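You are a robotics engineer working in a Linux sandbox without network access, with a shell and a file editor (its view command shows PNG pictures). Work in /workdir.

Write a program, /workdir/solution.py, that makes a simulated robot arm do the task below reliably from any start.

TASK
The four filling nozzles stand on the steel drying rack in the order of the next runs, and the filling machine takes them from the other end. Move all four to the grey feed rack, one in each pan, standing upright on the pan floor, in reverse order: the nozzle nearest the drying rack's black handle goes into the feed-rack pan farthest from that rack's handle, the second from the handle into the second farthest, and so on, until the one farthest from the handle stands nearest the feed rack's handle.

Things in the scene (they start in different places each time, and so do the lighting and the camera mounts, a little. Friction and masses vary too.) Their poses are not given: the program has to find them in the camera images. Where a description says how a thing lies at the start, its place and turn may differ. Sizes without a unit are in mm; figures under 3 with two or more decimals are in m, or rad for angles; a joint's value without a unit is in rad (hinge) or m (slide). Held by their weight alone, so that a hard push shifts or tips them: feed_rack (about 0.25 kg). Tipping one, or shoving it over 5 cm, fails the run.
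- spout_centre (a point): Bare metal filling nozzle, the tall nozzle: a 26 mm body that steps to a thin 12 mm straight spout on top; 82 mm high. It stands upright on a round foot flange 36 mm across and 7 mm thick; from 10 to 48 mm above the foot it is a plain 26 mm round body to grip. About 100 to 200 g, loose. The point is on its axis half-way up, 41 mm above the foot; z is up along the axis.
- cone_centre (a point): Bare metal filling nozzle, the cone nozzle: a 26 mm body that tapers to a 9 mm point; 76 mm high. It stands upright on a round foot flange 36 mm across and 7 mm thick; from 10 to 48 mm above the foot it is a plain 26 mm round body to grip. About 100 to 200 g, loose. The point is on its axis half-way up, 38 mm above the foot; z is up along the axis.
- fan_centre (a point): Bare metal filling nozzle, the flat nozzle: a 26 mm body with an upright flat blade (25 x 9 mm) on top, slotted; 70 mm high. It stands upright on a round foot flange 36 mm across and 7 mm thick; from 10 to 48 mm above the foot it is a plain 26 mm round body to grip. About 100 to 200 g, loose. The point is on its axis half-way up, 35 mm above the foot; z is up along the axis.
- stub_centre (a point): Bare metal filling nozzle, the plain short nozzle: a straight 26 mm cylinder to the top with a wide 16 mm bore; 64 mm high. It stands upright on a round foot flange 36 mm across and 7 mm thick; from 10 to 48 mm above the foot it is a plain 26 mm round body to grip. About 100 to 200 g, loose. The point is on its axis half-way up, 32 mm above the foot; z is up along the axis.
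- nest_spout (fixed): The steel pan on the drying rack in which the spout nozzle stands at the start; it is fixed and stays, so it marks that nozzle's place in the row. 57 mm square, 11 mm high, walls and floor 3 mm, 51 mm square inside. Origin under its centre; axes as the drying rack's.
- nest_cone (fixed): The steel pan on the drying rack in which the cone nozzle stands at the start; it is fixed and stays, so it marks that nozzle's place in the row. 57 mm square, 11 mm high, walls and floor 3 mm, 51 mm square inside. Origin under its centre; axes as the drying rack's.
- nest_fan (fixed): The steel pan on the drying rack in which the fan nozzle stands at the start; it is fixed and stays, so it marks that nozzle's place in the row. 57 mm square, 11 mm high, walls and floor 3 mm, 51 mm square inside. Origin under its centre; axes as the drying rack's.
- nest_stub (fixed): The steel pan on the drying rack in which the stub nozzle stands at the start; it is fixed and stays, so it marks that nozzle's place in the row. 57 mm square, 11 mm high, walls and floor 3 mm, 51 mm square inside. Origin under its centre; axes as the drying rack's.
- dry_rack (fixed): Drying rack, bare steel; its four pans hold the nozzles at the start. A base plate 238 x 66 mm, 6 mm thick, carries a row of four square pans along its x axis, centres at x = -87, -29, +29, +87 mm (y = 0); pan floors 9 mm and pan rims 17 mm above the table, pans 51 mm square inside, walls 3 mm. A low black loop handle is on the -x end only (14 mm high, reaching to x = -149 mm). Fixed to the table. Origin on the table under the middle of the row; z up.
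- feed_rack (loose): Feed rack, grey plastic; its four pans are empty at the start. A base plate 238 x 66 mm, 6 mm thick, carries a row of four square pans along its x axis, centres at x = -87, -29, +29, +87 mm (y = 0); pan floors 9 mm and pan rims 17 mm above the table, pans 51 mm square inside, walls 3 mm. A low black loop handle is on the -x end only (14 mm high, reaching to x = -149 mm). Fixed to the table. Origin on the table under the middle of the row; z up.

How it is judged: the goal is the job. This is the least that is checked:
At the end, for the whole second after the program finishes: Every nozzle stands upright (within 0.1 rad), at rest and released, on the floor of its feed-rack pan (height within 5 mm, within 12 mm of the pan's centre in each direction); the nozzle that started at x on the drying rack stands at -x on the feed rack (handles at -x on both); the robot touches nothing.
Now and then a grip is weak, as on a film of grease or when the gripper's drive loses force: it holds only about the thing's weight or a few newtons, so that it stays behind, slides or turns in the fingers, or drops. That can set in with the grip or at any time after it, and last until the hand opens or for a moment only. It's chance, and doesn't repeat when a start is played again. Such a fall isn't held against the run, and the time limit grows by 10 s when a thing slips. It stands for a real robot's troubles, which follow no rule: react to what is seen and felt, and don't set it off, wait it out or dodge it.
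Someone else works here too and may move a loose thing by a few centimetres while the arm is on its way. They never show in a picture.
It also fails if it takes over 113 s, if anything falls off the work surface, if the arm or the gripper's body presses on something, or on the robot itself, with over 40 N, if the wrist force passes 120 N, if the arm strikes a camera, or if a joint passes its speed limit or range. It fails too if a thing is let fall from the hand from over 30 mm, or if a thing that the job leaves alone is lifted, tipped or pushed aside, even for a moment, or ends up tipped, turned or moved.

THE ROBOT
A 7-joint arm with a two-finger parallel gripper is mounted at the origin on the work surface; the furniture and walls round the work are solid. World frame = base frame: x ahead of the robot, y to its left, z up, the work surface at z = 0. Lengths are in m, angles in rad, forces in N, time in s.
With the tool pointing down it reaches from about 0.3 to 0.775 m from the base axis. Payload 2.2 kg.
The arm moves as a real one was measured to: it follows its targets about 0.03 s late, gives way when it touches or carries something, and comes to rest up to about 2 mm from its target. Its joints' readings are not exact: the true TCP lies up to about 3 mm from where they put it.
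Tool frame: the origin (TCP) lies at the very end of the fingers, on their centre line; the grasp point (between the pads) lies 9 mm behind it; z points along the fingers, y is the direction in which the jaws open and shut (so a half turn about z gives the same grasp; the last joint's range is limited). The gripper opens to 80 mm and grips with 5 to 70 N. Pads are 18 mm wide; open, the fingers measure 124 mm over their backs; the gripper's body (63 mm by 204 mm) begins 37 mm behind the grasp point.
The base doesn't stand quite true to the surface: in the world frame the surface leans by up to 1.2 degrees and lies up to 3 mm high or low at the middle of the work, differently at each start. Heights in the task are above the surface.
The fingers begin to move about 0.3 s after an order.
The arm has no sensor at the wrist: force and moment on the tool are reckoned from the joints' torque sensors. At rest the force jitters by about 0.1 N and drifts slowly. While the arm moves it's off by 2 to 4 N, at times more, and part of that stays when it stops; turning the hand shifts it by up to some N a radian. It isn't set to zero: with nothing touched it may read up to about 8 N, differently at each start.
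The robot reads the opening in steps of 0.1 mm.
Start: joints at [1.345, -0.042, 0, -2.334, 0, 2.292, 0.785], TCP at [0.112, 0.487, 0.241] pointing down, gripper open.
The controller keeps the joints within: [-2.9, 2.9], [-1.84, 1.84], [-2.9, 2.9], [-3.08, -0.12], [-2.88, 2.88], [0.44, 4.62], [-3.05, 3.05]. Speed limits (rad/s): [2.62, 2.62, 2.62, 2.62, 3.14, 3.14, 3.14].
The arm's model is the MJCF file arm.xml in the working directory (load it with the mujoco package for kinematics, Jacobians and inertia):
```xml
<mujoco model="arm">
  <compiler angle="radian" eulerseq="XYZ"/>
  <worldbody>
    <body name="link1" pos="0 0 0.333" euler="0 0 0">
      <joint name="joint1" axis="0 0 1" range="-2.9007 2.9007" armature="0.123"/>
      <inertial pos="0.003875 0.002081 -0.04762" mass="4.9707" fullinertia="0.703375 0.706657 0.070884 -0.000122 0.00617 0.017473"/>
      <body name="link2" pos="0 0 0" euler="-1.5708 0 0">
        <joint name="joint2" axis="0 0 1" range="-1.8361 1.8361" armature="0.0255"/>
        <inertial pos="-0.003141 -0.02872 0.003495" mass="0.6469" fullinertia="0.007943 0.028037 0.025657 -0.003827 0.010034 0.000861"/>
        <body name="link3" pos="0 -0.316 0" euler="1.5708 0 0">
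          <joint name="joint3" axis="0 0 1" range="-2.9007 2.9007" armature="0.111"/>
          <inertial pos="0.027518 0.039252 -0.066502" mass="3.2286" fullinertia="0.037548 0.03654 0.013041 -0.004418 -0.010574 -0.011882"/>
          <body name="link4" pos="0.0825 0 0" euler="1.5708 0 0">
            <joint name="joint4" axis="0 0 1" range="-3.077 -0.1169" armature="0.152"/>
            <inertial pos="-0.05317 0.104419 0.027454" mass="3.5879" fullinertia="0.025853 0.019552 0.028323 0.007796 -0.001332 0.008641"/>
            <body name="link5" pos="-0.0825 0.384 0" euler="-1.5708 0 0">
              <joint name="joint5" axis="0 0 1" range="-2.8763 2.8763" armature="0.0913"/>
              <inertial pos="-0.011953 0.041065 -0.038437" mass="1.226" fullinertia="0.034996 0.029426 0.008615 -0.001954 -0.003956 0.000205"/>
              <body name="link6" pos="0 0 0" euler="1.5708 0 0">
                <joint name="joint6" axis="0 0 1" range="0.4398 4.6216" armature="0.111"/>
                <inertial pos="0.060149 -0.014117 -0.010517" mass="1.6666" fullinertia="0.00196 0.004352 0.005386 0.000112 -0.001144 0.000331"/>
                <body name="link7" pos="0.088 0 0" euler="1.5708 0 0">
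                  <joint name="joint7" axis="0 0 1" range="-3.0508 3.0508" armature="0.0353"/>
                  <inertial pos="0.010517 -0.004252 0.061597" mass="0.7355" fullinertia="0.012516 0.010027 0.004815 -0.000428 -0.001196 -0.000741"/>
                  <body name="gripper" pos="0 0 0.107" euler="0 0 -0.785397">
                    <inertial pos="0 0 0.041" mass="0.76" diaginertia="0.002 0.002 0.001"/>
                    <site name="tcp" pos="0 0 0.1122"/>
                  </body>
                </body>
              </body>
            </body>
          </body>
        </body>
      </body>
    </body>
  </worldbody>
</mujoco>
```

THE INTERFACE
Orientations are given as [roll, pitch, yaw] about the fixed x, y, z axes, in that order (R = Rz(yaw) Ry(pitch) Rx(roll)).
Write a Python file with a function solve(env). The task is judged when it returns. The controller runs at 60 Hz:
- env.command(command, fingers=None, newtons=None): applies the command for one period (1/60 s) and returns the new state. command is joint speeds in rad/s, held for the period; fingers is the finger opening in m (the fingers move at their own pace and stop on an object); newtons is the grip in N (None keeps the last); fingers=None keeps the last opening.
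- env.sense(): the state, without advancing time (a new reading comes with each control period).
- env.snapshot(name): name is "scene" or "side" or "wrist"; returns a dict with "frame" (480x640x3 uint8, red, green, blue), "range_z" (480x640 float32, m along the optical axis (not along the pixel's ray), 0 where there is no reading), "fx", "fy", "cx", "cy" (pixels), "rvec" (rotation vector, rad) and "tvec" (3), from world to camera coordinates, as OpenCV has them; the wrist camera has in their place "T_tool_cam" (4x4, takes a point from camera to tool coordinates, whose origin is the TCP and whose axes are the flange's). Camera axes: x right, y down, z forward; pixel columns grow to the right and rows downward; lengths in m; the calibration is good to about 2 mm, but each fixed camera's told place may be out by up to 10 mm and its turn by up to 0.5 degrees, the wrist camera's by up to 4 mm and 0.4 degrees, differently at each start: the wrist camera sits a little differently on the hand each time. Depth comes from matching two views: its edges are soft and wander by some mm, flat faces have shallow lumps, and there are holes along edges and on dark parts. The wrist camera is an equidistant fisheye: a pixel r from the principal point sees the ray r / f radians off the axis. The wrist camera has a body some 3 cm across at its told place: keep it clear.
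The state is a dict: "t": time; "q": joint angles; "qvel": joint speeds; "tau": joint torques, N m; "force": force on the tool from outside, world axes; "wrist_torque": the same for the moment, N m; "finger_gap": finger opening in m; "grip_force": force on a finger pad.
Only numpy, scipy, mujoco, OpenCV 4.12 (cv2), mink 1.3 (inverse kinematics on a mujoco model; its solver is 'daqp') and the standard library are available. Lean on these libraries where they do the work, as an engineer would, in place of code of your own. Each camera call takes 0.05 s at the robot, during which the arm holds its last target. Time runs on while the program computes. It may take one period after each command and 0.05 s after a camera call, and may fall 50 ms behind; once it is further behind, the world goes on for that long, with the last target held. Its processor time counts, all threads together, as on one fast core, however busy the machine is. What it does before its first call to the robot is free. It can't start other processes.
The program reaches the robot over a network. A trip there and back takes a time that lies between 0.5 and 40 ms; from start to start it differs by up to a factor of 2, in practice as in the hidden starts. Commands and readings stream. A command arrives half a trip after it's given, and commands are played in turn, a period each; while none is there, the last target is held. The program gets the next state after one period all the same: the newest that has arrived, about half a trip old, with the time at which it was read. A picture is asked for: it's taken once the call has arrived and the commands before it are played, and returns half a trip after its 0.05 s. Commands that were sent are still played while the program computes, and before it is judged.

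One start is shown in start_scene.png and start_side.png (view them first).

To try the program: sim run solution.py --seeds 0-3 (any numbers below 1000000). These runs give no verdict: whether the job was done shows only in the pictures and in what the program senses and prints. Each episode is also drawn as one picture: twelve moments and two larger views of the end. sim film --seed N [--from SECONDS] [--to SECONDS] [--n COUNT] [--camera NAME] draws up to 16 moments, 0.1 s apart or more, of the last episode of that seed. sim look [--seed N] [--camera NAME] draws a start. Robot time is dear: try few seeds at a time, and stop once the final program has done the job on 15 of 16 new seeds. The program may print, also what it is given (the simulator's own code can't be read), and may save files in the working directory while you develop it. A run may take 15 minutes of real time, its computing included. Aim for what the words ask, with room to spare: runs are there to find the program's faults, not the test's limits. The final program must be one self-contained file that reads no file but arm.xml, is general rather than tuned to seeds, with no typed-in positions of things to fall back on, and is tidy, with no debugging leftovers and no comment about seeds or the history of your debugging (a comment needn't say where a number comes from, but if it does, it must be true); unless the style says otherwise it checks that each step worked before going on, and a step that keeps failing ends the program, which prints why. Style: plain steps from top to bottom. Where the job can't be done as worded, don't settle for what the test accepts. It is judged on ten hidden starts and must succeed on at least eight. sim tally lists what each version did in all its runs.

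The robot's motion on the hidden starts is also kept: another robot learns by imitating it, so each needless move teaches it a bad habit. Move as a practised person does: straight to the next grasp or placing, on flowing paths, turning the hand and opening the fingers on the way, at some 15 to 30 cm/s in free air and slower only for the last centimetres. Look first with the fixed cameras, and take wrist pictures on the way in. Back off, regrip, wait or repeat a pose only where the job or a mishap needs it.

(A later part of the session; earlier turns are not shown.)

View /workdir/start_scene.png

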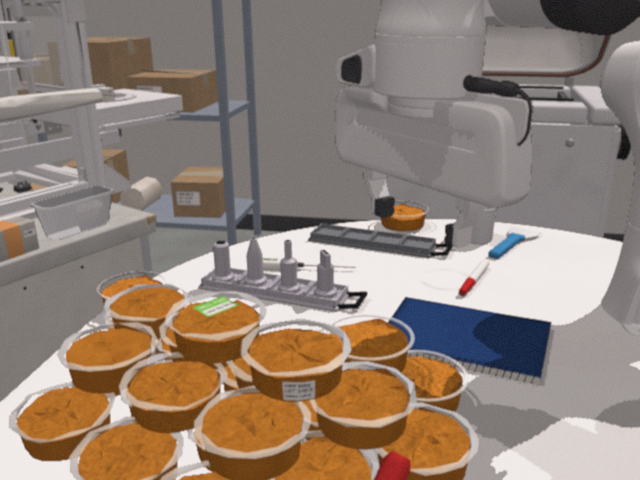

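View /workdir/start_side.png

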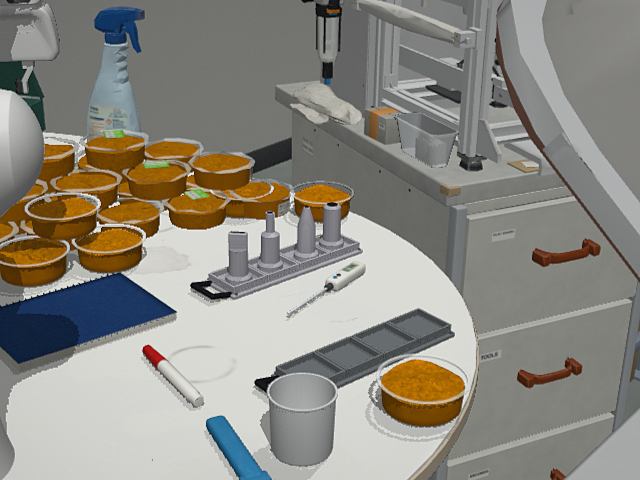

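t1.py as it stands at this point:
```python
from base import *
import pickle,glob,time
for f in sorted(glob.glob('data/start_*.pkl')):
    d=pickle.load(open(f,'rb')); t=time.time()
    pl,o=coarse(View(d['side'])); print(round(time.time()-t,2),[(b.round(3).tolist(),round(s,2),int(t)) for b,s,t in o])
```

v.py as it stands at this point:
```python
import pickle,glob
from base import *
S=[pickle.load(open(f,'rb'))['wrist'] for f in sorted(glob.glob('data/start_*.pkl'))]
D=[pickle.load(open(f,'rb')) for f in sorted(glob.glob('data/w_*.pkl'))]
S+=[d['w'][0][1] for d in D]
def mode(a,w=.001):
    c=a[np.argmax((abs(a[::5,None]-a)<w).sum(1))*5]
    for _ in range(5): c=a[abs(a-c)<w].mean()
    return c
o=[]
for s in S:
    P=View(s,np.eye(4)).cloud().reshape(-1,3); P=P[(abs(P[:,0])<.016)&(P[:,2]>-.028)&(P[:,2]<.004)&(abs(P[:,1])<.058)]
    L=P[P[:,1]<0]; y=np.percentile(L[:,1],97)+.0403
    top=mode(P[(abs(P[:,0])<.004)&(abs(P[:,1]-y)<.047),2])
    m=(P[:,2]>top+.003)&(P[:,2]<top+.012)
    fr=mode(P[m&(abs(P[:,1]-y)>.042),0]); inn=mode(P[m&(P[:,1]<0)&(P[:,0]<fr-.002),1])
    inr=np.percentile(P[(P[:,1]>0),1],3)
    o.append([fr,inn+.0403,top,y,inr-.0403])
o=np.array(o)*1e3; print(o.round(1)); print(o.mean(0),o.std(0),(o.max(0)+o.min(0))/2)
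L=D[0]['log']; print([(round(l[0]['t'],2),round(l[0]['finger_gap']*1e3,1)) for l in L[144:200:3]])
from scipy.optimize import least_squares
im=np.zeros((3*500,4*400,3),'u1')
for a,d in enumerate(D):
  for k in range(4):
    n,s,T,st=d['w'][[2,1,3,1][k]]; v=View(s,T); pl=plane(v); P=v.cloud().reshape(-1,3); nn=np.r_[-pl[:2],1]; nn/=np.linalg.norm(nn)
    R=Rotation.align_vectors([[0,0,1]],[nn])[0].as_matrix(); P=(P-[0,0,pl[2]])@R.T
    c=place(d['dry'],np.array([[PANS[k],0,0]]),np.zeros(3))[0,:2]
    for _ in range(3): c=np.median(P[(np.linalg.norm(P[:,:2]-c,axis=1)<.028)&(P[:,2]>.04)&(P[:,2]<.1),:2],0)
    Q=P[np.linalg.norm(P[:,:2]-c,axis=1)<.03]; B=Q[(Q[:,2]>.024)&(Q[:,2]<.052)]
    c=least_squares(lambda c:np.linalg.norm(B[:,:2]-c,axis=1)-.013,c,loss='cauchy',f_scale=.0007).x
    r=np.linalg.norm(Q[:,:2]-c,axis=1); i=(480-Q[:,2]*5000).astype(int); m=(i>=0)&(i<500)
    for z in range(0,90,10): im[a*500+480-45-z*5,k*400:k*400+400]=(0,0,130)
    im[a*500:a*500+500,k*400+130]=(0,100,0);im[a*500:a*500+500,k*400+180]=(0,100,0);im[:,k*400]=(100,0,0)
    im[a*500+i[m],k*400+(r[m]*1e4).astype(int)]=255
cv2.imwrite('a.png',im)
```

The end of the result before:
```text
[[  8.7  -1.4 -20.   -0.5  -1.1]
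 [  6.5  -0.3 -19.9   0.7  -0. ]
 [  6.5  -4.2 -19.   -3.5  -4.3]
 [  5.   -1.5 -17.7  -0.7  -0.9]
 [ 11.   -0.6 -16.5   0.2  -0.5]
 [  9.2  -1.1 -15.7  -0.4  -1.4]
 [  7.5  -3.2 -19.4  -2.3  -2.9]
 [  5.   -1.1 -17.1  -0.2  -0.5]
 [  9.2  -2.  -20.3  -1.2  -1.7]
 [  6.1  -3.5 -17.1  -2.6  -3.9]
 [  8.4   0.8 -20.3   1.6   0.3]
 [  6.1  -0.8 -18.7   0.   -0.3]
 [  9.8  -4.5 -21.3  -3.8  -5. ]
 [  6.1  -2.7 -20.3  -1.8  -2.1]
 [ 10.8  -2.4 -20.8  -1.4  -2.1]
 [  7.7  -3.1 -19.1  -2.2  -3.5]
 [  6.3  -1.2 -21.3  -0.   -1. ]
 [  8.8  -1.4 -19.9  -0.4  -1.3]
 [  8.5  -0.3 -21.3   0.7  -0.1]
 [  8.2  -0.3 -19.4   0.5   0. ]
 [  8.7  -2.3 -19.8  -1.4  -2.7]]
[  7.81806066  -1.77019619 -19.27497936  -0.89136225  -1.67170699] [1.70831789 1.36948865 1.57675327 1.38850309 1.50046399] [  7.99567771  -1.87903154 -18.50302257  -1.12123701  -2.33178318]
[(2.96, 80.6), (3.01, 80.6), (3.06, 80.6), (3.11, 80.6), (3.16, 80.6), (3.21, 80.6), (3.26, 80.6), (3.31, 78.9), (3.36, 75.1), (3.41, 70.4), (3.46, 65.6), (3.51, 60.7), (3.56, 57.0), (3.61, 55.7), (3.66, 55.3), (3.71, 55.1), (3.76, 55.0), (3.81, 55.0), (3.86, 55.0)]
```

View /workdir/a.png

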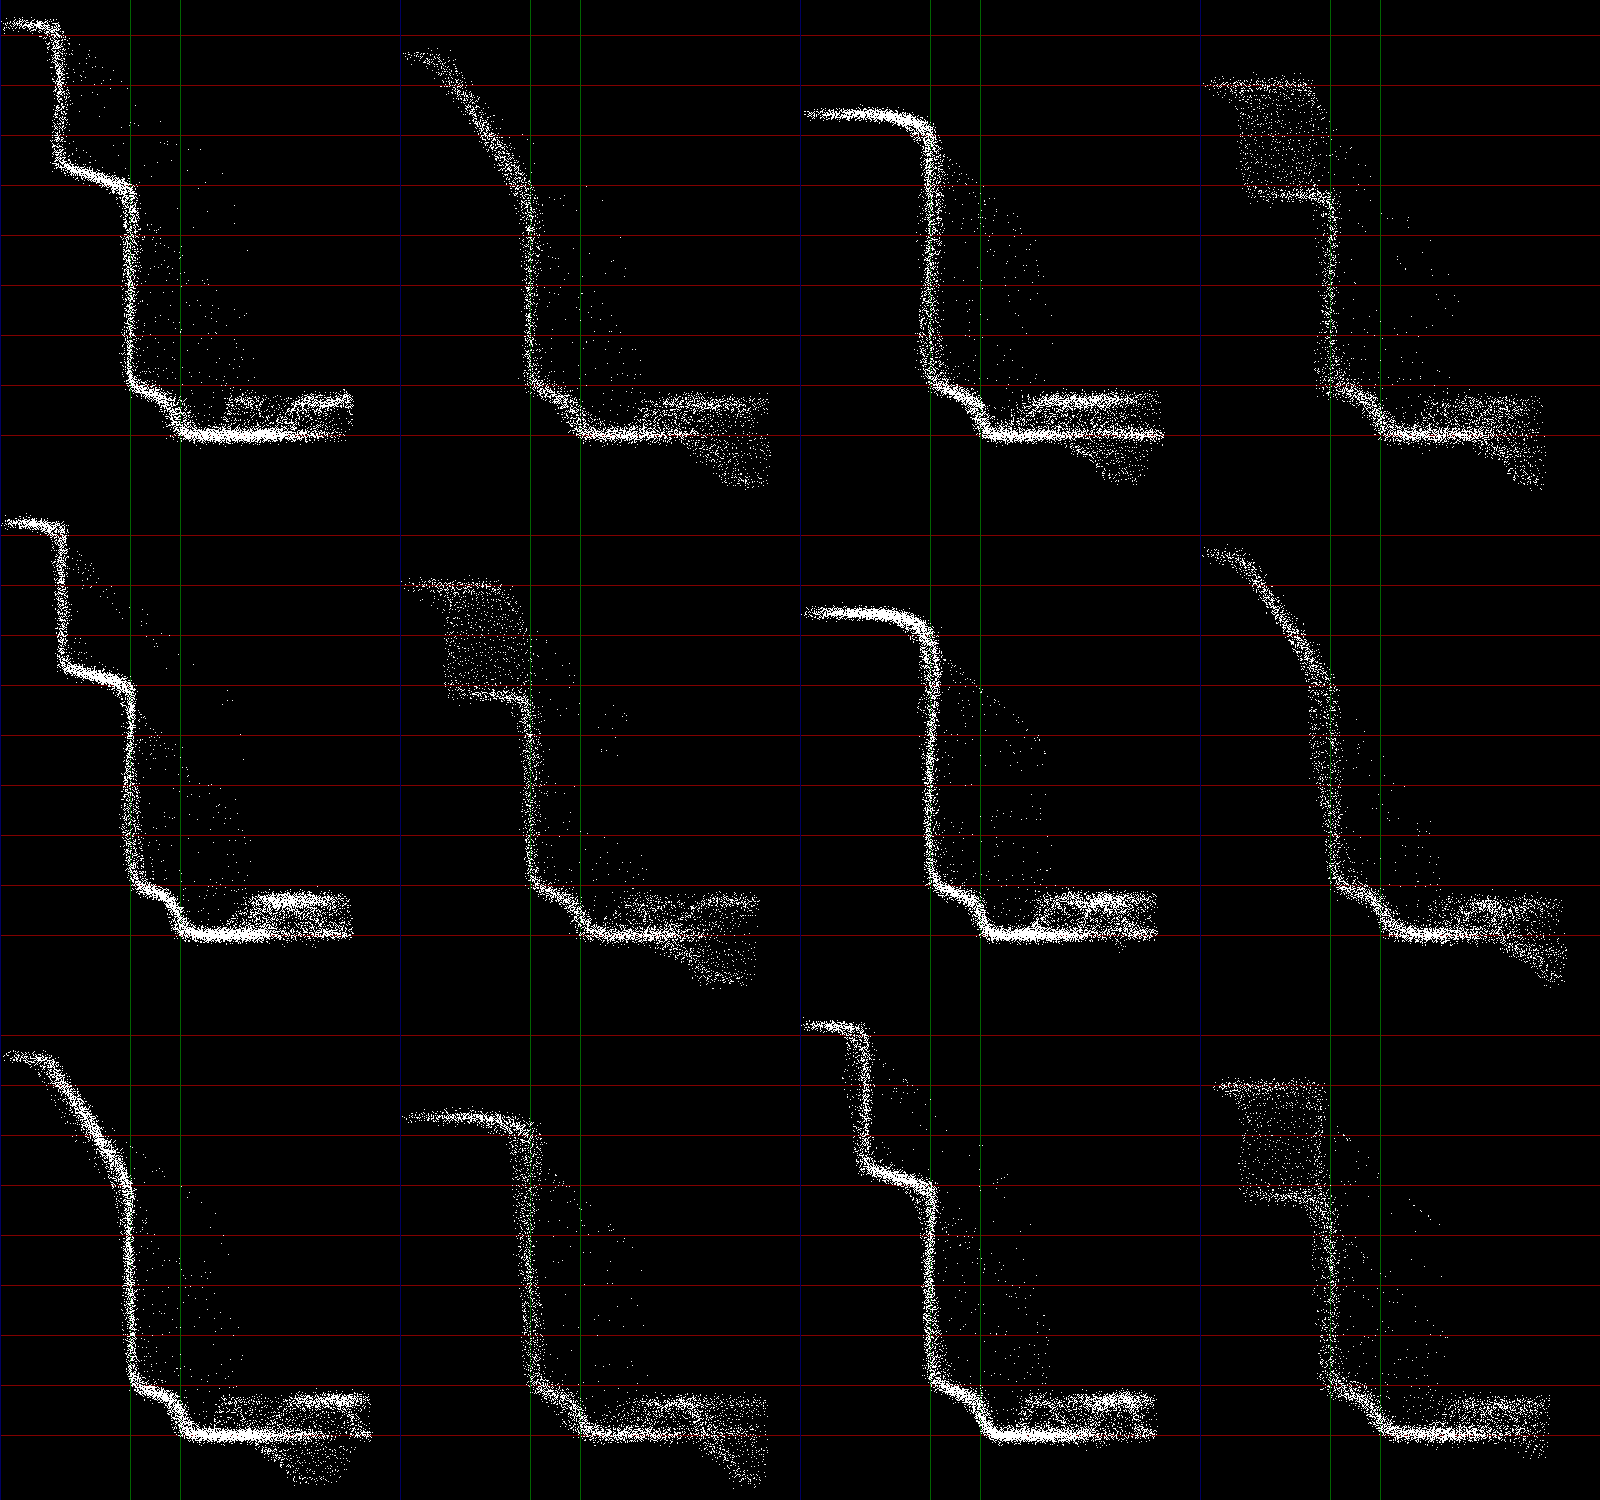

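```bash
cd /workdir; cat > solution.py <<'E'
"""Move four filling nozzles from the drying rack to the feed rack, in reverse order.

The side camera finds the racks roughly; the wrist camera's depth then measures the table,
the racks and each nozzle on the way in. Lengths are in m. Poses are in the table frame:
the world frame, levelled so that the work surface is z = 0.
"""
from dataclasses import dataclass

import cv2
import mink
import mujoco
import numpy as np
from scipy import ndimage
from scipy.optimize import least_squares
from scipy.spatial.transform import Rotation, Slerp

cv2.setNumThreads(1)
DT = 1 / 60
UP = np.array([0.0, 0.0, 1.0])

# Racks and nozzles. An outline is (radius, height) from the foot to the tip.
PAN_X = np.array([-0.087, -0.029, 0.029, 0.087])
FLOOR, RIM = 0.009, 0.017
BODY_RADIUS, FOOT_RADIUS = 0.013, 0.018
FOOT_MM = [(0, 0), (18, 0), (18, 7), (13, 10)]
OUTLINES_MM = {
    "stub": FOOT_MM + [(13, 61), (10, 64), (0, 64)],
    "fan": FOOT_MM + [(13, 48), (12.5, 70), (0, 70)],
    "cone": FOOT_MM + [(13, 49), (4.5, 76), (0, 76)],
    "spout": FOOT_MM + [(13, 50), (6, 54), (6, 82), (0, 82)],
}
HEIGHT = {kind: outline[-1][1] / 1000 for kind, outline in OUTLINES_MM.items()}

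# The hand, in the tool frame.
PALM = 0.046                      # from the fingertips up to the gripper's body
PAD_FRONT, PAD_TOP = 0.0088, -0.018
OPENING, GRIP_FORCE = 0.046, 50.0
FINGER_DELAY = 0.3

# Motion.
SURVEY_HEIGHT, HOVER_HEIGHT = 0.19, 0.11      # of the fingertips
CARRY_HEIGHT = 0.031                          # of a carried nozzle's foot
FREE_SPEED, CARRY_SPEED, TOUCH_SPEED = 0.28, 0.2, 0.025
ACCELERATION = 0.9
TRIES = 5


class Failure(Exception):
    """A step that cannot be made to work."""


# ---------------------------------------------------------------- geometry

def unit(vector):
    return vector / np.linalg.norm(vector)


def frame(position, rotation):
    pose = np.eye(4)
    pose[:3, :3], pose[:3, 3] = rotation, position
    return pose


def apply(pose, points):
    return points @ pose[:3, :3].T + pose[:3, 3]


def raised(pose, height):
    return frame(pose[:3, 3] + height * UP, pose[:3, :3])


def turn_onto(source, target):
    """The smallest rotation that takes one direction to another."""
    return Rotation.align_vectors([target], [source])[0].as_matrix()


def pointing_down(yaw):
    return Rotation.from_euler("xyz", [np.pi, 0, yaw]).as_matrix()


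def lattice(*axes):
    return np.stack(np.meshgrid(*axes, indexing="ij"), -1).reshape(-1, len(axes))


def thinned(points, count):
    return points[np.random.default_rng(0).permutation(len(points))[:count]]


def from_rack(rack, points):
    """Rack points (n, 3) in the table frame; rack is (x, y, yaw), or an array of them."""
    x, y, yaw = (rack[..., i, None] for i in range(3))
    c, s = np.cos(yaw), np.sin(yaw)
    px, py, pz = points.T
    return np.stack(np.broadcast_arrays(x + c * px - s * py, y + s * px + c * py, pz), -1)


def to_rack(rack, points):
    c, s = np.cos(rack[2]), np.sin(rack[2])
    return (points[..., :2] - rack[:2]) @ np.array([[c, -s], [s, c]])


def pan_centres(rack):
    return from_rack(rack, lattice(PAN_X, [0], [FLOOR]))


def across_row(rack):
    """Hand pointing down, jaws across the rack's row, camera on the side away from the base."""
    outward = rack[:2] @ [np.cos(rack[2]), np.sin(rack[2])] > 0
    return pointing_down(rack[2] if outward else rack[2] + np.pi)


def rack_height(xy):
    """Height of a rack's top surface over points in its own frame."""
    x, y = xy[..., 0], np.abs(xy[..., 1])
    from_pan = np.maximum(np.abs(np.abs(np.abs(x) - 0.058) - 0.029), y)
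    handle = (x > -0.149) & (x < -0.119) & (y < 0.024) & ((x < -0.142) | (y > 0.017))
    plate = (np.abs(x) < 0.119) & (y < 0.033)
    return np.select([from_pan < 0.0255, from_pan < 0.029, handle, plate],
                     [FLOOR, RIM, 0.014, 0.006])


# ---------------------------------------------------------------- cameras

def pixel_rays(shot, fisheye):
    """For each pixel, the camera-frame point at unit depth."""
    v, u = np.mgrid[:480, :640].astype(np.float32)
    x, y = (u - shot["cx"]) / shot["fx"], (v - shot["cy"]) / shot["fy"]
    if fisheye:
        angle = np.hypot(x, y) + 1e-9
        x, y = x * np.tan(angle) / angle, y * np.tan(angle) / angle
    return np.dstack([x, y, np.ones_like(x)])


def fit_table(points, final_tolerance):
    """The table frame, in the frame of the points."""
    points = thinned(points[np.abs(points[:, 2]) < 0.03], 5000)
    if len(points) < 500:
        raise Failure("the work surface is not in view")
    design = np.c_[points[:, :2], np.ones(len(points))]
    error = points[:, 2] - np.percentile(points[:, 2], 35)
    for tolerance in np.geomspace(0.01, final_tolerance, 7):
        flat = np.abs(error) < tolerance
        plane = np.linalg.lstsq(design[flat], points[flat, 2], rcond=None)[0]
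        error = points[:, 2] - design @ plane
    return frame(plane[2] * UP, turn_onto(UP, unit(np.r_[-plane[:2], 1])))


def find_racks(shot):
    """Rough poses of the drying and feed racks in a fixed camera's picture, or None.

    A rack is a grey strip on the bright table with a black loop at one end;
    the drying rack has tall things over its pans."""
    to_world = np.linalg.inv(frame(shot["tvec"], cv2.Rodrigues(shot["rvec"])[0]))
    rays, depth = pixel_rays(shot, False), shot["range_z"]
    points = rays * np.where(depth > 0, depth, np.nan)[..., None]
    sparse = apply(to_world, points[::4, ::4].reshape(-1, 3))
    table = fit_table(sparse[np.hypot(sparse[:, 0], sparse[:, 1]) < 0.8], 0.004)
    to_table = np.linalg.inv(table) @ to_world
    to_camera = np.linalg.inv(to_table)
    height = points @ to_table[2, :3] + to_table[2, 3]

    red, green, blue = cv2.split(shot["frame"].astype(np.float32))
    high, low = cv2.max(cv2.max(red, green), blue), cv2.min(cv2.min(red, green), blue)
    darkest = np.percentile(high[::2, ::2], 0.1)
    white = np.percentile(high[np.abs(height) < 0.004], 70)
    shade = (high - darkest) / (white - darkest)
    plain = (high - low < 0.25 * high + 8) & ~(height < -0.02)
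    black = plain * np.clip((0.25 - shade) / 0.15, 0, 1)
    grey = plain * np.clip((0.9 - shade) / 0.15, 0, 1) * (1 - 0.5 * black)

    def seen(image, racks, rack_points):
        p = apply(to_camera, from_rack(racks, rack_points))
        u = np.rint(p[..., 0] / p[..., 2] * shot["fx"] + shot["cx"]).astype(int)
        v = np.rint(p[..., 1] / p[..., 2] * shot["fy"] + shot["cy"]).astype(int)
        return image[v.clip(0, 479), u.clip(0, 639)]

    along = np.linspace(-0.11, 0.11, 6)
    body = lattice(along, [-0.024, 0, 0.024], [0.012])
    border = np.r_[lattice(along, [-0.052, 0.052], [0.008]),
                   lattice([-0.165, 0.135], [-0.015, 0.015], [0.008])]
    handle = np.r_[lattice([-0.146], [-0.018, -0.006, 0.006, 0.018], [0.011]),
                   lattice([-0.137, -0.127], [-0.02, 0.02], [0.011])]
    bright = shade > 0.85

    def score(racks):
        return (2 * seen(grey, racks, body).mean(-1) + seen(bright, racks, border).mean(-1)
                + seen(black, racks, handle).mean(-1)) / 4

    # Try every direction from every small black patch at the table's height.
    patches = (black > 0.5) & ~(np.abs(height) > 0.03) & ndimage.maximum_filter(bright, 9)
    sight = rays[patches] @ to_table[:3, :3].T
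    spots = (to_table[:3, 3] + sight * (0.012 - to_table[2, 3]) / sight[:, 2:])[:, :2]
    spots = np.unique(np.rint(spots[np.hypot(*spots.T) < 0.8] / 0.008), axis=0) * 0.008
    if not len(spots):
        return None
    yaws = np.tile(np.radians(np.arange(0, 360, 6)), len(spots))
    centres = np.repeat(spots, 60, axis=0) + 0.146 * np.c_[np.cos(yaws), np.sin(yaws)]
    guesses = np.c_[centres, yaws]
    scores = score(guesses)
    nudges = lattice(*[np.linspace(-1, 1, 7)] * 3) * [0.008, 0.008, 0.06]
    found = {}
    for _ in range(4):
        close = guesses[scores.argmax()] + nudges
        close_scores = score(close)
        rack = close[close_scores > close_scores.max() - 0.012].mean(0)
        scores[np.linalg.norm(centres - rack[:2], axis=1) < 0.065] = 0
        tall = (seen(height, rack, lattice(PAN_X, [0], [0.045])) > 0.025).sum()
        if close_scores.max() > 0.72:
            found.setdefault("dry" if tall >= 3 else "feed", rack)
        if len(found) == 2:
            return found["dry"], found["feed"]
    return None


def densest(values):
    """The value round which most of the values gather."""
    if len(values) < 20:
        raise Failure("the wrist camera does not see the fingertips")
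    probes = values[::5]
    centre = probes[(np.abs(probes[:, None] - values) < 0.001).sum(1).argmax()]
    for _ in range(5):
        centre = values[np.abs(values - centre) < 0.001].mean()
    return centre


class WristCamera:
    """Depth pictures as point clouds; the mount is corrected from where the pads are seen."""

    def __init__(self, arm):
        self.arm = arm
        shot = arm.env.snapshot("wrist")
        rays, depth, told = pixel_rays(shot, True), shot["range_z"], shot["T_tool_cam"]
        near = (depth > 0) & (depth < 0.16)
        x, y, z = apply(told, rays[near] * depth[near, None]).T
        half_gap = arm.gap / 2
        tips = (np.abs(x) < 0.016) & (np.abs(z + 0.012) < 0.016) & (np.abs(y) < half_gap + 0.018)
        x, y, z = x[tips], y[tips], z[tips]
        if len(y) < 500:
            raise Failure("the wrist camera does not see the fingertips")
        middle = np.percentile(y[y < 0], 97) + half_gap
        top = densest(z[(np.abs(x) < 0.004) & (np.abs(y - middle) < half_gap + 0.007)])
        pads = np.abs(z - top - 0.0075) < 0.0045
        front = densest(x[pads & (np.abs(y - middle) > half_gap + 0.002)])
        inside = densest(y[pads & (y < 0) & (x < front - 0.002)])
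        shift = [PAD_FRONT - front, -half_gap - inside, PAD_TOP - top]
        self.mount = frame(told[:3, 3] + shift, told[:3, :3])
        self.rays = rays[::2, ::2].copy()

    def look(self):
        """Points (n, 3) of everything in view but the hand itself."""
        depth = self.arm.env.snapshot("wrist")["range_z"][::2, ::2]
        self.arm.state = self.arm.env.sense()
        valid = depth > 0
        points = apply(self.mount, self.rays[valid] * depth[valid, None])
        x, y, z = np.abs(points[:, 0]), np.abs(points[:, 1]), points[:, 2]
        half_gap = self.arm.gap / 2
        fingers = (x < 0.015) & (y > half_gap - 0.002) & (y < half_gap + 0.03) & (z < 0.003)
        palm = (x < 0.035) & (y < 0.105) & (z < -PALM + 0.004)
        return apply(self.arm.pose(), points[~fingers & ~palm])


# ---------------------------------------------------------------- racks in a point cloud

CELL = 0.001
RACK_CORNER = np.array([-0.17, -0.055])
RACK_MAP = rack_height(RACK_CORNER + CELL * np.indices((315, 110)).transpose(1, 2, 0))
SOFT_RACK_MAP = ndimage.gaussian_filter(RACK_MAP, 1.2)


def level_of(height):
    """0 for the table, 1 for pan floors, 2 for rims and the handle."""
    return np.digitize(height, [0.004, 0.0125])


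LEVEL_VOTES = cv2.resize(np.float32(level_of(RACK_MAP)[..., None] == np.arange(3)), None,
                         fx=0.4, fy=0.4, interpolation=cv2.INTER_AREA)
LEVEL_VOTES = np.float32((LEVEL_VOTES - [1.0, 0.35, 0.2]) * [1.0, 1.0, 2.0])


def search_rack(points, guess):
    """The pose near the guess at which table, floors and rims lie most as they should."""
    cell, margin = CELL / 0.4, 22
    shape = np.add(LEVEL_VOTES.shape[:2], 2 * margin)
    levels = level_of(points[:, 2])
    best_votes, best = -np.inf, guess
    for turn in np.linspace(-0.3, 0.3, 13):
        rack = guess + [0, 0, turn]
        cells = np.floor((to_rack(rack, points) - RACK_CORNER) / cell).astype(int) + margin
        inside = ((cells >= 0) & (cells < shape)).all(1)
        image = np.zeros((*shape, 3), np.float32)
        image[cells[inside, 0], cells[inside, 1], levels[inside]] = 1
        votes = cv2.matchTemplate(image, LEVEL_VOTES, cv2.TM_CCORR)
        if votes.max() > best_votes:
            shift = (np.array(np.unravel_index(votes.argmax(), votes.shape)) - margin) * cell
            best_votes = votes.max()
            best = np.r_[from_rack(rack, np.r_[shift, 0][None])[0, :2], rack[2]]
    return best


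def refine_rack(points, guess):
    """The best pose close to the guess, and whether the points bear it out."""
    xy = to_rack(guess, points)
    points = thinned(points[(np.abs(xy[:, 0]) < 0.128) & (np.abs(xy[:, 1]) < 0.04)], 2500)
    if len(points) < 400:
        return guess, False

    def error(rack):
        cells = (to_rack(rack, points) - RACK_CORNER) / CELL
        return ndimage.map_coordinates(SOFT_RACK_MAP, cells.T, order=1) - points[:, 2]

    fit = least_squares(error, guess, loss="cauchy", f_scale=0.002, x_scale=[1, 1, 10],
                        xtol=1e-4, max_nfev=15)
    xy = to_rack(fit.x, points)
    agree = np.abs(fit.fun) < 0.003
    cross_rims = (np.abs(xy[:, 1]) < 0.022) & (rack_height(xy) == RIM)
    good = agree.mean() > 0.7 and cross_rims.sum() > 15 and agree[cross_rims].mean() > 0.55
    return fit.x, good


def measure_rack(cloud, guess):
    """A rack's pose, even if it has been moved some centimetres; None if it is not seen."""
    low = cloud[(np.abs(cloud[:, 2] - 0.008) < 0.012)]
    low = low[np.linalg.norm(low[:, :2] - guess[:2], axis=1) < 0.21]
    rack, good = refine_rack(low, guess)
    if not good:
        rack, good = refine_rack(low, search_rack(low, guess))
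    return rack if good else None


# ---------------------------------------------------------------- nozzles in a point cloud

SHAPE_CELL, SHAPE_MARGIN = 0.0005, 0.02


def distance_map(kind):
    """Distance from a nozzle's surface, over height and radius; negative inside."""
    outline = np.array(OUTLINES_MM[kind]) / 1000 + [0, SHAPE_MARGIN]
    solid = np.zeros((250, 90), np.uint8)
    cv2.fillPoly(solid, [np.rint(outline / SHAPE_CELL - 0.25).astype(np.int32)], 1)
    outside = ndimage.distance_transform_edt(1 - solid)
    distance = np.where(solid, 0.5 - ndimage.distance_transform_edt(solid), outside - 0.5)
    if kind == "fan":     # the blade may be turned any way: all that it sweeps counts as surface
        blade = round((0.047 + SHAPE_MARGIN) / SHAPE_CELL)
        distance[blade:] = distance[blade:].clip(0)
    return distance * SHAPE_CELL


DISTANCE_MAPS = {kind: distance_map(kind) for kind in OUTLINES_MM}


@dataclass
class Nozzle:
    kind: str
    foot: np.ndarray
    axis: np.ndarray

    @property
    def lean(self):
        return np.arccos(np.clip(self.axis[2], -1, 1))

    def moved(self, pose):
        return Nozzle(self.kind, apply(pose, self.foot), pose[:3, :3] @ self.axis)

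    def distance(self, points):
        offset = points - self.foot
        along = offset @ self.axis
        radius = np.sqrt(np.maximum((offset ** 2).sum(1) - along ** 2, 0))
        cells = np.array([along + SHAPE_MARGIN, radius]) / SHAPE_CELL
        return ndimage.map_coordinates(DISTANCE_MAPS[self.kind], cells, order=1, mode="nearest")


def fit_nozzle(points, guess):
    """The nozzle's pose that best fits the points, and the share of them that it explains."""
    points = thinned(points, 400)
    across = turn_onto(UP, guess.axis)[:, :2]
    middle = guess.foot + 0.03 * guess.axis

    def posed(step):
        axis = unit(guess.axis + across @ step[3:] / 0.03)
        return Nozzle(guess.kind, middle + step[:3] - 0.03 * axis, axis)

    step = np.zeros(5)
    for softness in (0.003, 0.0008):
        fit = least_squares(lambda mm: 1000 * posed(mm / 1000).distance(points), step,
                            loss="cauchy", f_scale=1000 * softness, ftol=1e-3, max_nfev=15)
        step = fit.x
    return posed(step / 1000), (np.abs(fit.fun) < 1.5).mean()


def measure_nozzle(cloud, guess):
    """A nozzle's pose if it is within about a centimetre of the guess, else None."""
    points = cloud[cloud[:, 2] > RIM + 0.002]
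    points = points[np.linalg.norm(points - guess.foot - 0.04 * guess.axis, axis=1) < 0.07]
    nozzle = guess
    for reach in (0.012, 0.006):
        near = points[nozzle.distance(points) < reach]
        if len(near) < 60:
            return None
        nozzle, share = fit_nozzle(near, nozzle)
    return nozzle if share > 0.7 else None


def identify_nozzles(cloud, dry):
    """The nozzle in each pan of the drying rack; their heights tell them apart."""
    tall = cloud[(cloud[:, 2] > 0.04) & (cloud[:, 2] < 0.1)]
    feet, tops = [], []
    for centre in pan_centres(dry):
        for radius in (0.03, 0.022):
            near = tall[np.linalg.norm(tall[:, :2] - centre[:2], axis=1) < radius]
            if len(near) < 25:
                raise Failure("a pan of the drying rack has no nozzle in it")
            centre = np.r_[np.median(near[:, :2], axis=0), FLOOR]
        feet.append(centre)
        tops.append(np.percentile(near[:, 2], 98))
    kinds = sorted(HEIGHT, key=HEIGHT.get)
    return [Nozzle(kinds[rank], foot, UP) for rank, foot in zip(np.argsort(np.argsort(tops)), feet)]


# ---------------------------------------------------------------- the arm

def rounded(corners, cuts):
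    """Points along a polyline whose corners are cut, (before, after) each, by parabolas."""
    corners = np.array(corners)
    t = np.linspace(0, 1, 16)[:, None]
    path = [corners[:1]]
    for a, b, c, (before, after) in zip(corners, corners[1:], corners[2:], cuts):
        enter = b + (a - b) * min(before / (np.linalg.norm(a - b) + 1e-9), 0.5)
        leave = b + (c - b) * min(after / (np.linalg.norm(c - b) + 1e-9), 0.5)
        path.append((1 - t) ** 2 * enter + 2 * t * (1 - t) * b + t ** 2 * leave)
    return np.concatenate(path + [corners[-1:]])


def timed(path, turn, speed, creep):
    """The path's points, one per period, and the share of the way done at each.

    Speed is eased at the ends and in bends, and held low over the last `creep` metres."""
    way = np.r_[0, np.cumsum(np.linalg.norm(np.diff(path, axis=0), axis=1) + 1e-9)]
    share = np.linspace(0, 1, 150)
    points = np.column_stack([np.interp(share * way[-1], way, column) for column in path.T])
    step = max(way[-1], 0.25 * turn, 1e-4) / 149
    bend = np.linalg.norm(np.diff(ndimage.gaussian_filter1d(points, 2, axis=0, mode="nearest"),
                                  2, axis=0), axis=1) / step ** 2
    bend[:6] = bend[-6:] = 0
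    limit = np.r_[0, np.minimum(speed, np.sqrt(ACCELERATION / (bend + 1e-6))), 0]
    limit[(1 - share) * way[-1] < creep] = TOUCH_SPEED
    limit[-1] = 0
    apart = step * np.abs(np.subtract.outer(np.arange(150), np.arange(150)))
    pace = np.sqrt((limit ** 2 + 2 * ACCELERATION * apart).min(1))
    times = np.r_[0, np.cumsum(2 * step / (pace[1:] + pace[:-1]))]
    done = np.interp(np.arange(0, times[-1] + DT, DT), times, share)
    window = np.hanning(9)[1:-1]
    done = np.convolve(np.r_[np.zeros(5), done, np.ones(6)], window / window.sum(), "valid")
    return np.column_stack([np.interp(done, share, column) for column in points.T]), done


class Arm:
    def __init__(self, env):
        self.model = mujoco.MjModel.from_xml_path("arm.xml")
        self.measured = mink.Configuration(self.model)
        self.ordered = mink.Configuration(self.model)
        self.reach = mink.FrameTask("tcp", "site", position_cost=1.0, orientation_cost=0.3)
        self.posture = mink.PostureTask(self.model, cost=1e-3)
        speeds = {f"joint{i}": 2.0 for i in range(1, 8)}
        self.limits = [mink.ConfigurationLimit(self.model, min_distance_from_limits=0.03),
                       mink.VelocityLimit(self.model, speeds)]
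        self.table = np.eye(4)        # the table frame in the world
        self.env = env
        self.state = env.sense()
        self.ordered.update(self.state["q"])
        self.posture.set_target(self.state["q"])

    @property
    def gap(self):
        return self.state["finger_gap"]

    def tcp(self, configuration):
        pose = configuration.get_transform_frame_to_world("tcp", "site").as_matrix()
        return np.linalg.inv(self.table) @ pose

    def pose(self):
        """Where the tool is."""
        self.measured.update(self.state["q"])
        return self.tcp(self.measured)

    def target(self):
        """Where the tool was last told to be."""
        return self.tcp(self.ordered)

    def towards(self, configuration, pose, period=DT):
        self.reach.set_target(mink.SE3.from_matrix(self.table @ pose))
        speeds = mink.solve_ik(configuration, [self.reach, self.posture], period, "daqp",
                               damping=1e-5, limits=self.limits)
        configuration.integrate_inplace(speeds, period)
        return speeds

    def wait(self, seconds, until=lambda: False, fingers=None):
        """Hold still until the condition is met; say whether it was."""
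        for _ in range(round(seconds / DT)):
            self.state = self.env.command(np.zeros(7), fingers, GRIP_FORCE)
            if until():
                return True
        return False

    def move(self, goal, via=(), cuts=(), speed=FREE_SPEED, creep=0.0, fingers=None,
             close_on_arrival=False, stop_if=lambda: False):
        """Flow past the via points to the goal pose; False if it was stopped on the way."""
        start = self.target()
        ends = Rotation.from_matrix([start[:3, :3], goal[:3, :3]])
        path = rounded([start[:3, 3], *via, goal[:3, 3]], cuts)
        points, done = timed(path, (ends[1] * ends[0].inv()).magnitude(), speed, creep)
        rotations = Slerp([0, 1], ends)(done.clip(0, 1)).as_matrix()
        for i, (point, rotation) in enumerate(zip(points, rotations)):
            if close_on_arrival and (len(points) - i) * DT < FINGER_DELAY:
                fingers = 0.0
            speeds = self.towards(self.ordered, frame(point, rotation))
            self.state = self.env.command(speeds, fingers, GRIP_FORCE)
            if stop_if():
                self.brake(speeds)
                return False
        return True

    def brake(self, speeds):
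        for share in np.linspace(1, 0, 2 + int(np.abs(speeds).max() / 0.12))[1:]:
            self.ordered.integrate_inplace(share * speeds, DT)
            self.state = self.env.command(share * speeds)
E
cat > t2.py <<'E'
from solution import *
import solution as S, pickle,glob,time
for f in sorted(glob.glob('data/start_*.pkl'))+sorted(glob.glob('data/w_*.pkl')):
    d=pickle.load(open(f,'rb')); t=time.time(); r=find_racks(d['side']); t=time.time()-t
    print(round(t,2),np.round(r,3).tolist() if r else None, '| scene', np.round(find_racks(d['scene']) or 0,2).tolist())
class E:
    def snapshot(s,n): return s.shot
    def sense(s): return s.st
for f in sorted(glob.glob('data/w_*.pkl')):
    d=pickle.load(open(f,'rb')); e=E(); dry,feed=find_racks(d['side'])
    for i,(n,s,T,st) in enumerate(d['w']):
        e.shot=s;e.st=st
        if i==0: a=Arm(e); t=time.time(); cam=WristCamera(a); print('cal',time.time()-t,cam.mount[:3,3]); continue
        t=time.time(); c=cam.look(); t0=time.time()-t
        if i==1: a.table=fit_table(c,.001); c=cam.look(); N=identify_nozzles(c,measure_rack(c,dry)); print([n.kind for n in N])
        o=[]
        for g in dry,feed,feed+[.03,.02,.1],feed+[-.035,-.02,-.1]:
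            t=time.time(); r=measure_rack(c,g); o.append((None if r is None else (r*1e3).round(1).tolist(),round(time.time()-t,3)))
        print(n,round(t0,3),o)
        o=[]
        for g in N:
            t=time.time(); r=measure_nozzle(c,g); o.append((None if r is None else ((r.foot*1e3).round(1).tolist(),round(float(r.lean),2)),round(time.time()-t,3)))
        print('     ',o)
E
OMP_NUM_THREADS=1 python t2.py
```

```text
0.92 [[0.498, 0.129, 0.464], [0.451, 0.304, 0.374]] | scene [[0.49, 0.15, 0.52], [0.45, 0.31, 0.3]]
0.2 [[0.444, 0.308, 0.346], [0.512, 0.139, 0.531]] | scene [[0.44, 0.31, 0.27], [0.5, 0.15, 0.59]]
0.09 [[0.503, 0.1, 0.619], [0.454, 0.338, 0.443]] | scene [[0.51, 0.11, 0.5], [0.45, 0.35, 0.37]]
0.05 [[0.476, 0.197, 0.344], [0.52, 0.105, 0.331]] | scene [[0.47, 0.22, 0.34], [0.51, 0.11, 0.25]]
0.3 [[0.494, 0.101, 0.427], [0.478, 0.314, 0.294]] | scene [[0.51, 0.11, 0.41], [0.49, 0.32, 0.26]]
0.1 [[0.483, 0.286, 0.347], [0.491, 0.065, 0.386]] | scene [[0.49, 0.3, 0.27], [0.49, 0.08, 0.31]]
0.06 [[0.474, 0.212, 0.524], [0.526, 0.073, 0.434]] | scene [[0.48, 0.24, 0.5], [0.52, 0.11, 0.46]]
0.03 [[0.462, 0.28, 0.314], [0.526, 0.189, 0.324]] | scene [[0.46, 0.28, 0.25], [0.52, 0.19, 0.26]]
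0.18 [[0.492, 0.153, 0.524], [0.47, 0.316, 0.628]] | scene [[0.5, 0.17, 0.56], [0.49, 0.32, 0.5]]
0.12 [[0.477, 0.209, 0.379], [0.521, 0.091, 0.598]] | scene [[0.48, 0.21, 0.28], [0.51, 0.09, 0.6]]
0.06 [[0.513, 0.126, 0.419], [0.467, 0.231, 0.345]] | scene [[0.51, 0.13, 0.38], [0.47, 0.24, 0.26]]
0.06 [[0.461, 0.278, 0.585], [0.501, 0.102, 0.547]] | scene [[0.46, 0.3, 0.57], [0.51, 0.11, 0.47]]
0.08 [[0.488, 0.319, 0.347], [0.51, 0.12, 0.421]] | scene [[0.48, 0.32, 0.26], [0.49, 0.13, 0.44]]
0.08 [[0.5, 0.164, 0.399], [0.466, 0.31, 0.596]] | scene [[0.5, 0.18, 0.37], [0.47, 0.32, 0.52]]
0.07 [[0.468, 0.279, 0.426], [0.501, 0.088, 0.524]] | scene [[0.48, 0.3, 0.41], [0.51, 0.1, 0.42]]
0.08 [[0.492, 0.125, 0.369], [0.46, 0.323, 0.518]] | scene [[0.49, 0.15, 0.4], [0.46, 0.33, 0.42]]
0.05 [[0.504, 0.145, 0.318], [0.451, 0.315, 0.511]] | scene 0
0.04 [[0.488, 0.137, 0.494], [0.451, 0.352, 0.632]] | scene [[0.47, 0.15, 0.52], [0.46, 0.34, 0.43]]
0.11 [[0.479, 0.227, 0.449], [0.533, 0.103, 0.436]] | scene [[0.48, 0.24, 0.42], [0.59, 0.22, 2.05]]
0.39 [[0.5, 0.097, 0.544], [0.443, 0.294, 0.578]] | scene [[0.49, 0.12, 0.54], [0.45, 0.3, 0.53]]
0.31 [[0.499, 0.135, 0.354], [0.434, 0.338, 0.584]] | scene [[0.49, 0.16, 0.44], [0.44, 0.34, 0.48]]
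cal 0.018957138061523438 [ 0.07492325  0.019665   -0.08961247]
['spout', 'cone', 'stub', 'fan']
mid 0.007 [([472.6, 230.2, 415.7], 0.02), ([528.9, 102.6, 400.6], 0.023), ([529.0, 102.6, 400.3], 0.313), ([528.9, 102.7, 400.5], 0.272)]
      [(([388.0, 196.6, 8.4], 0.01), 0.024), (([445.2, 217.2, 7.6], 0.0), 0.026), (([503.0, 239.0, 8.7], 0.02), 0.025), (([557.0, 265.3, 8.9], 0.03), 0.026)]
d0 0.01 [([472.5, 229.0, 414.0], 0.024), ([529.2, 101.5, 397.0], 0.022), ([529.2, 101.6, 393.7], 0.269), ([529.3, 101.6, 395.7], 0.282)]
      [(([389.0, 195.5, 8.1], 0.01), 0.025), (([444.4, 217.1, 8.0], 0.02), 0.021), (([503.2, 239.2, 8.3], 0.03), 0.018), (None, 0.001)]
d2 0.008 [([472.2, 229.6, 414.4], 0.022), ([528.7, 102.1, 402.0], 0.016), ([529.0, 102.2, 402.0], 0.216), ([528.8, 102.2, 399.7], 0.208)]
      [(([388.2, 195.9, 8.3], 0.01), 0.019), (([445.4, 217.4, 7.8], 0.02), 0.022), (([502.7, 239.6, 8.5], 0.01), 0.019), (([556.1, 264.6, 8.7], 0.01), 0.023)]
f3 0.009 [([472.4, 230.2, 414.1], 0.016), ([528.8, 103.5, 398.6], 0.015), ([528.7, 103.5, 397.8], 0.223), ([528.7, 103.4, 398.2], 0.228)]
      [(([386.9, 201.6, 22.3], 0.32), 0.026), (None, 0.001), (([503.6, 239.8, 9.1], 0.01), 0.018), (([556.4, 264.2, 9.4], 0.02), 0.018)]
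f1 0.012 [(None, 0.227), ([529.0, 102.9, 398.3], 0.017), ([528.9, 102.8, 399.4], 0.306), ([529.0, 102.9, 397.7], 0.319)]
      [(([388.8, 195.9, 8.3], 0.01), 0.022), (([444.3, 217.0, 10.8], 0.03), 0.023), (([504.2, 239.9, 11.0], 0.05), 0.021), (([555.8, 264.7, 11.2], 0.09), 0.021)]
cal 0.08435297012329102 [ 0.0752776   0.01961089 -0.09154242]
['spout', 'fan', 'stub', 'cone']
mid 0.012 [([507.3, 99.2, 533.8], 0.026), ([453.4, 295.5, 571.9], 0.026), ([453.4, 295.5, 573.8], 0.221), ([406.4, 264.8, 576.9], 0.032)]
      [(([434.0, 55.4, 9.0], 0.02), 0.017), (([478.2, 85.9, 9.1], 0.02), 0.019), (([532.5, 117.0, 9.1], 0.03), 0.019), (([583.2, 144.3, 7.7], 0.0), 0.025)]
d0 0.025 [([507.2, 99.1, 536.5], 0.023), ([453.4, 295.1, 579.0], 0.026), ([453.5, 295.0, 577.7], 0.206), ([453.5, 295.0, 576.4], 0.218)]
      [(([433.2, 55.8, 9.2], 0.0), 0.015), (([478.6, 85.9, 9.2], 0.02), 0.022), (([532.1, 116.4, 9.8], 0.01), 0.02), (None, 0.001)]
d2 0.009 [([506.8, 99.9, 531.9], 0.022), ([453.3, 295.6, 572.7], 0.024), ([453.3, 295.5, 572.9], 0.206), ([404.6, 264.4, 566.1], 0.021)]
      [(([432.4, 56.1, 8.2], 0.02), 0.019), (([476.4, 86.4, 8.4], 0.02), 0.017), (([531.6, 116.9, 8.4], 0.01), 0.023), (([582.6, 144.9, 8.1], 0.01), 0.022)]
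f3 0.026 [([506.2, 98.3, 533.7], 0.021), ([433.4, 284.6, 573.3], 0.026), ([433.4, 284.5, 572.9], 0.214), ([433.4, 284.5, 572.5], 0.194)]
      [(None, 0.001), (([475.4, 86.3, 11.2], 0.04), 0.016), (([531.2, 115.5, 7.6], 0.03), 0.016), (([582.2, 144.0, 8.7], 0.01), 0.012)]
f1 0.008 [([506.3, 98.3, 530.7], 0.017), ([433.8, 283.9, 572.1], 0.202), ([482.7, 315.5, 573.3], 0.017), ([433.9, 284.1, 572.1], 0.266)]
      [(([433.9, 54.6, 10.8], 0.1), 0.027), (([476.9, 84.9, 10.2], 0.04), 0.024), (None, 0.001), (None, 0.001)]
cal 0.022953033447265625 [ 0.07474831  0.02162473 -0.09114087]
['cone', 'stub', 'spout', 'fan']
mid 0.01 [([503.4, 139.4, 372.5], 0.025), ([438.8, 339.7, 547.8], 0.031), ([439.0, 339.6, 547.2], 0.289), ([438.8, 339.5, 547.9], 0.215)]
      [(([421.8, 104.3, 8.2], 0.01), 0.024), (([480.3, 130.8, 8.4], 0.04), 0.019), (([529.4, 153.5, 8.1], 0.01), 0.025), (([583.3, 166.2, 8.5], 0.05), 0.03)]
d0 0.011 [([503.6, 139.1, 370.5], 0.018), ([438.7, 339.8, 556.9], 0.013), ([438.7, 339.8, 557.1], 0.169), ([438.7, 339.8, 557.6], 0.172)]
      [(([421.7, 102.5, 7.4], 0.01), 0.014), (([480.2, 129.7, 7.7], 0.03), 0.014), (([528.7, 152.6, 7.3], 0.02), 0.019), (None, 0.001)]
d2 0.009 [([503.4, 139.5, 370.3], 0.012), ([439.4, 339.4, 554.1], 0.012), ([439.5, 339.4, 554.6], 0.137), ([390.2, 308.9, 555.4], 0.135)]
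      [(([422.2, 102.9, 5.8], 0.02), 0.013), (([479.9, 130.3, 8.0], 0.02), 0.01), (([528.7, 152.2, 8.0], 0.01), 0.01), (([585.4, 166.6, 8.3], 0.02), 0.013)]
f3 0.006 [(None, 0.13), ([439.1, 339.8, 549.6], 0.01), ([439.2, 339.8, 550.1], 0.182), ([439.0, 339.8, 550.1], 0.181)]
      [(None, 0.001), (([479.8, 131.2, 10.1], 0.03), 0.018), (([528.9, 153.4, 8.1], 0.02), 0.015), (([585.1, 167.2, 7.1], 0.03), 0.021)]
f1 0.008 [(None, 0.173), ([439.1, 339.6, 550.1], 0.019), ([439.2, 339.6, 547.3], 0.209), ([439.1, 339.6, 549.3], 0.214)]
      [(([422.7, 103.6, 10.7], 0.02), 0.015), (([478.7, 130.7, 9.8], 0.03), 0.013), (None, 0.001), (None, 0.001)]
```

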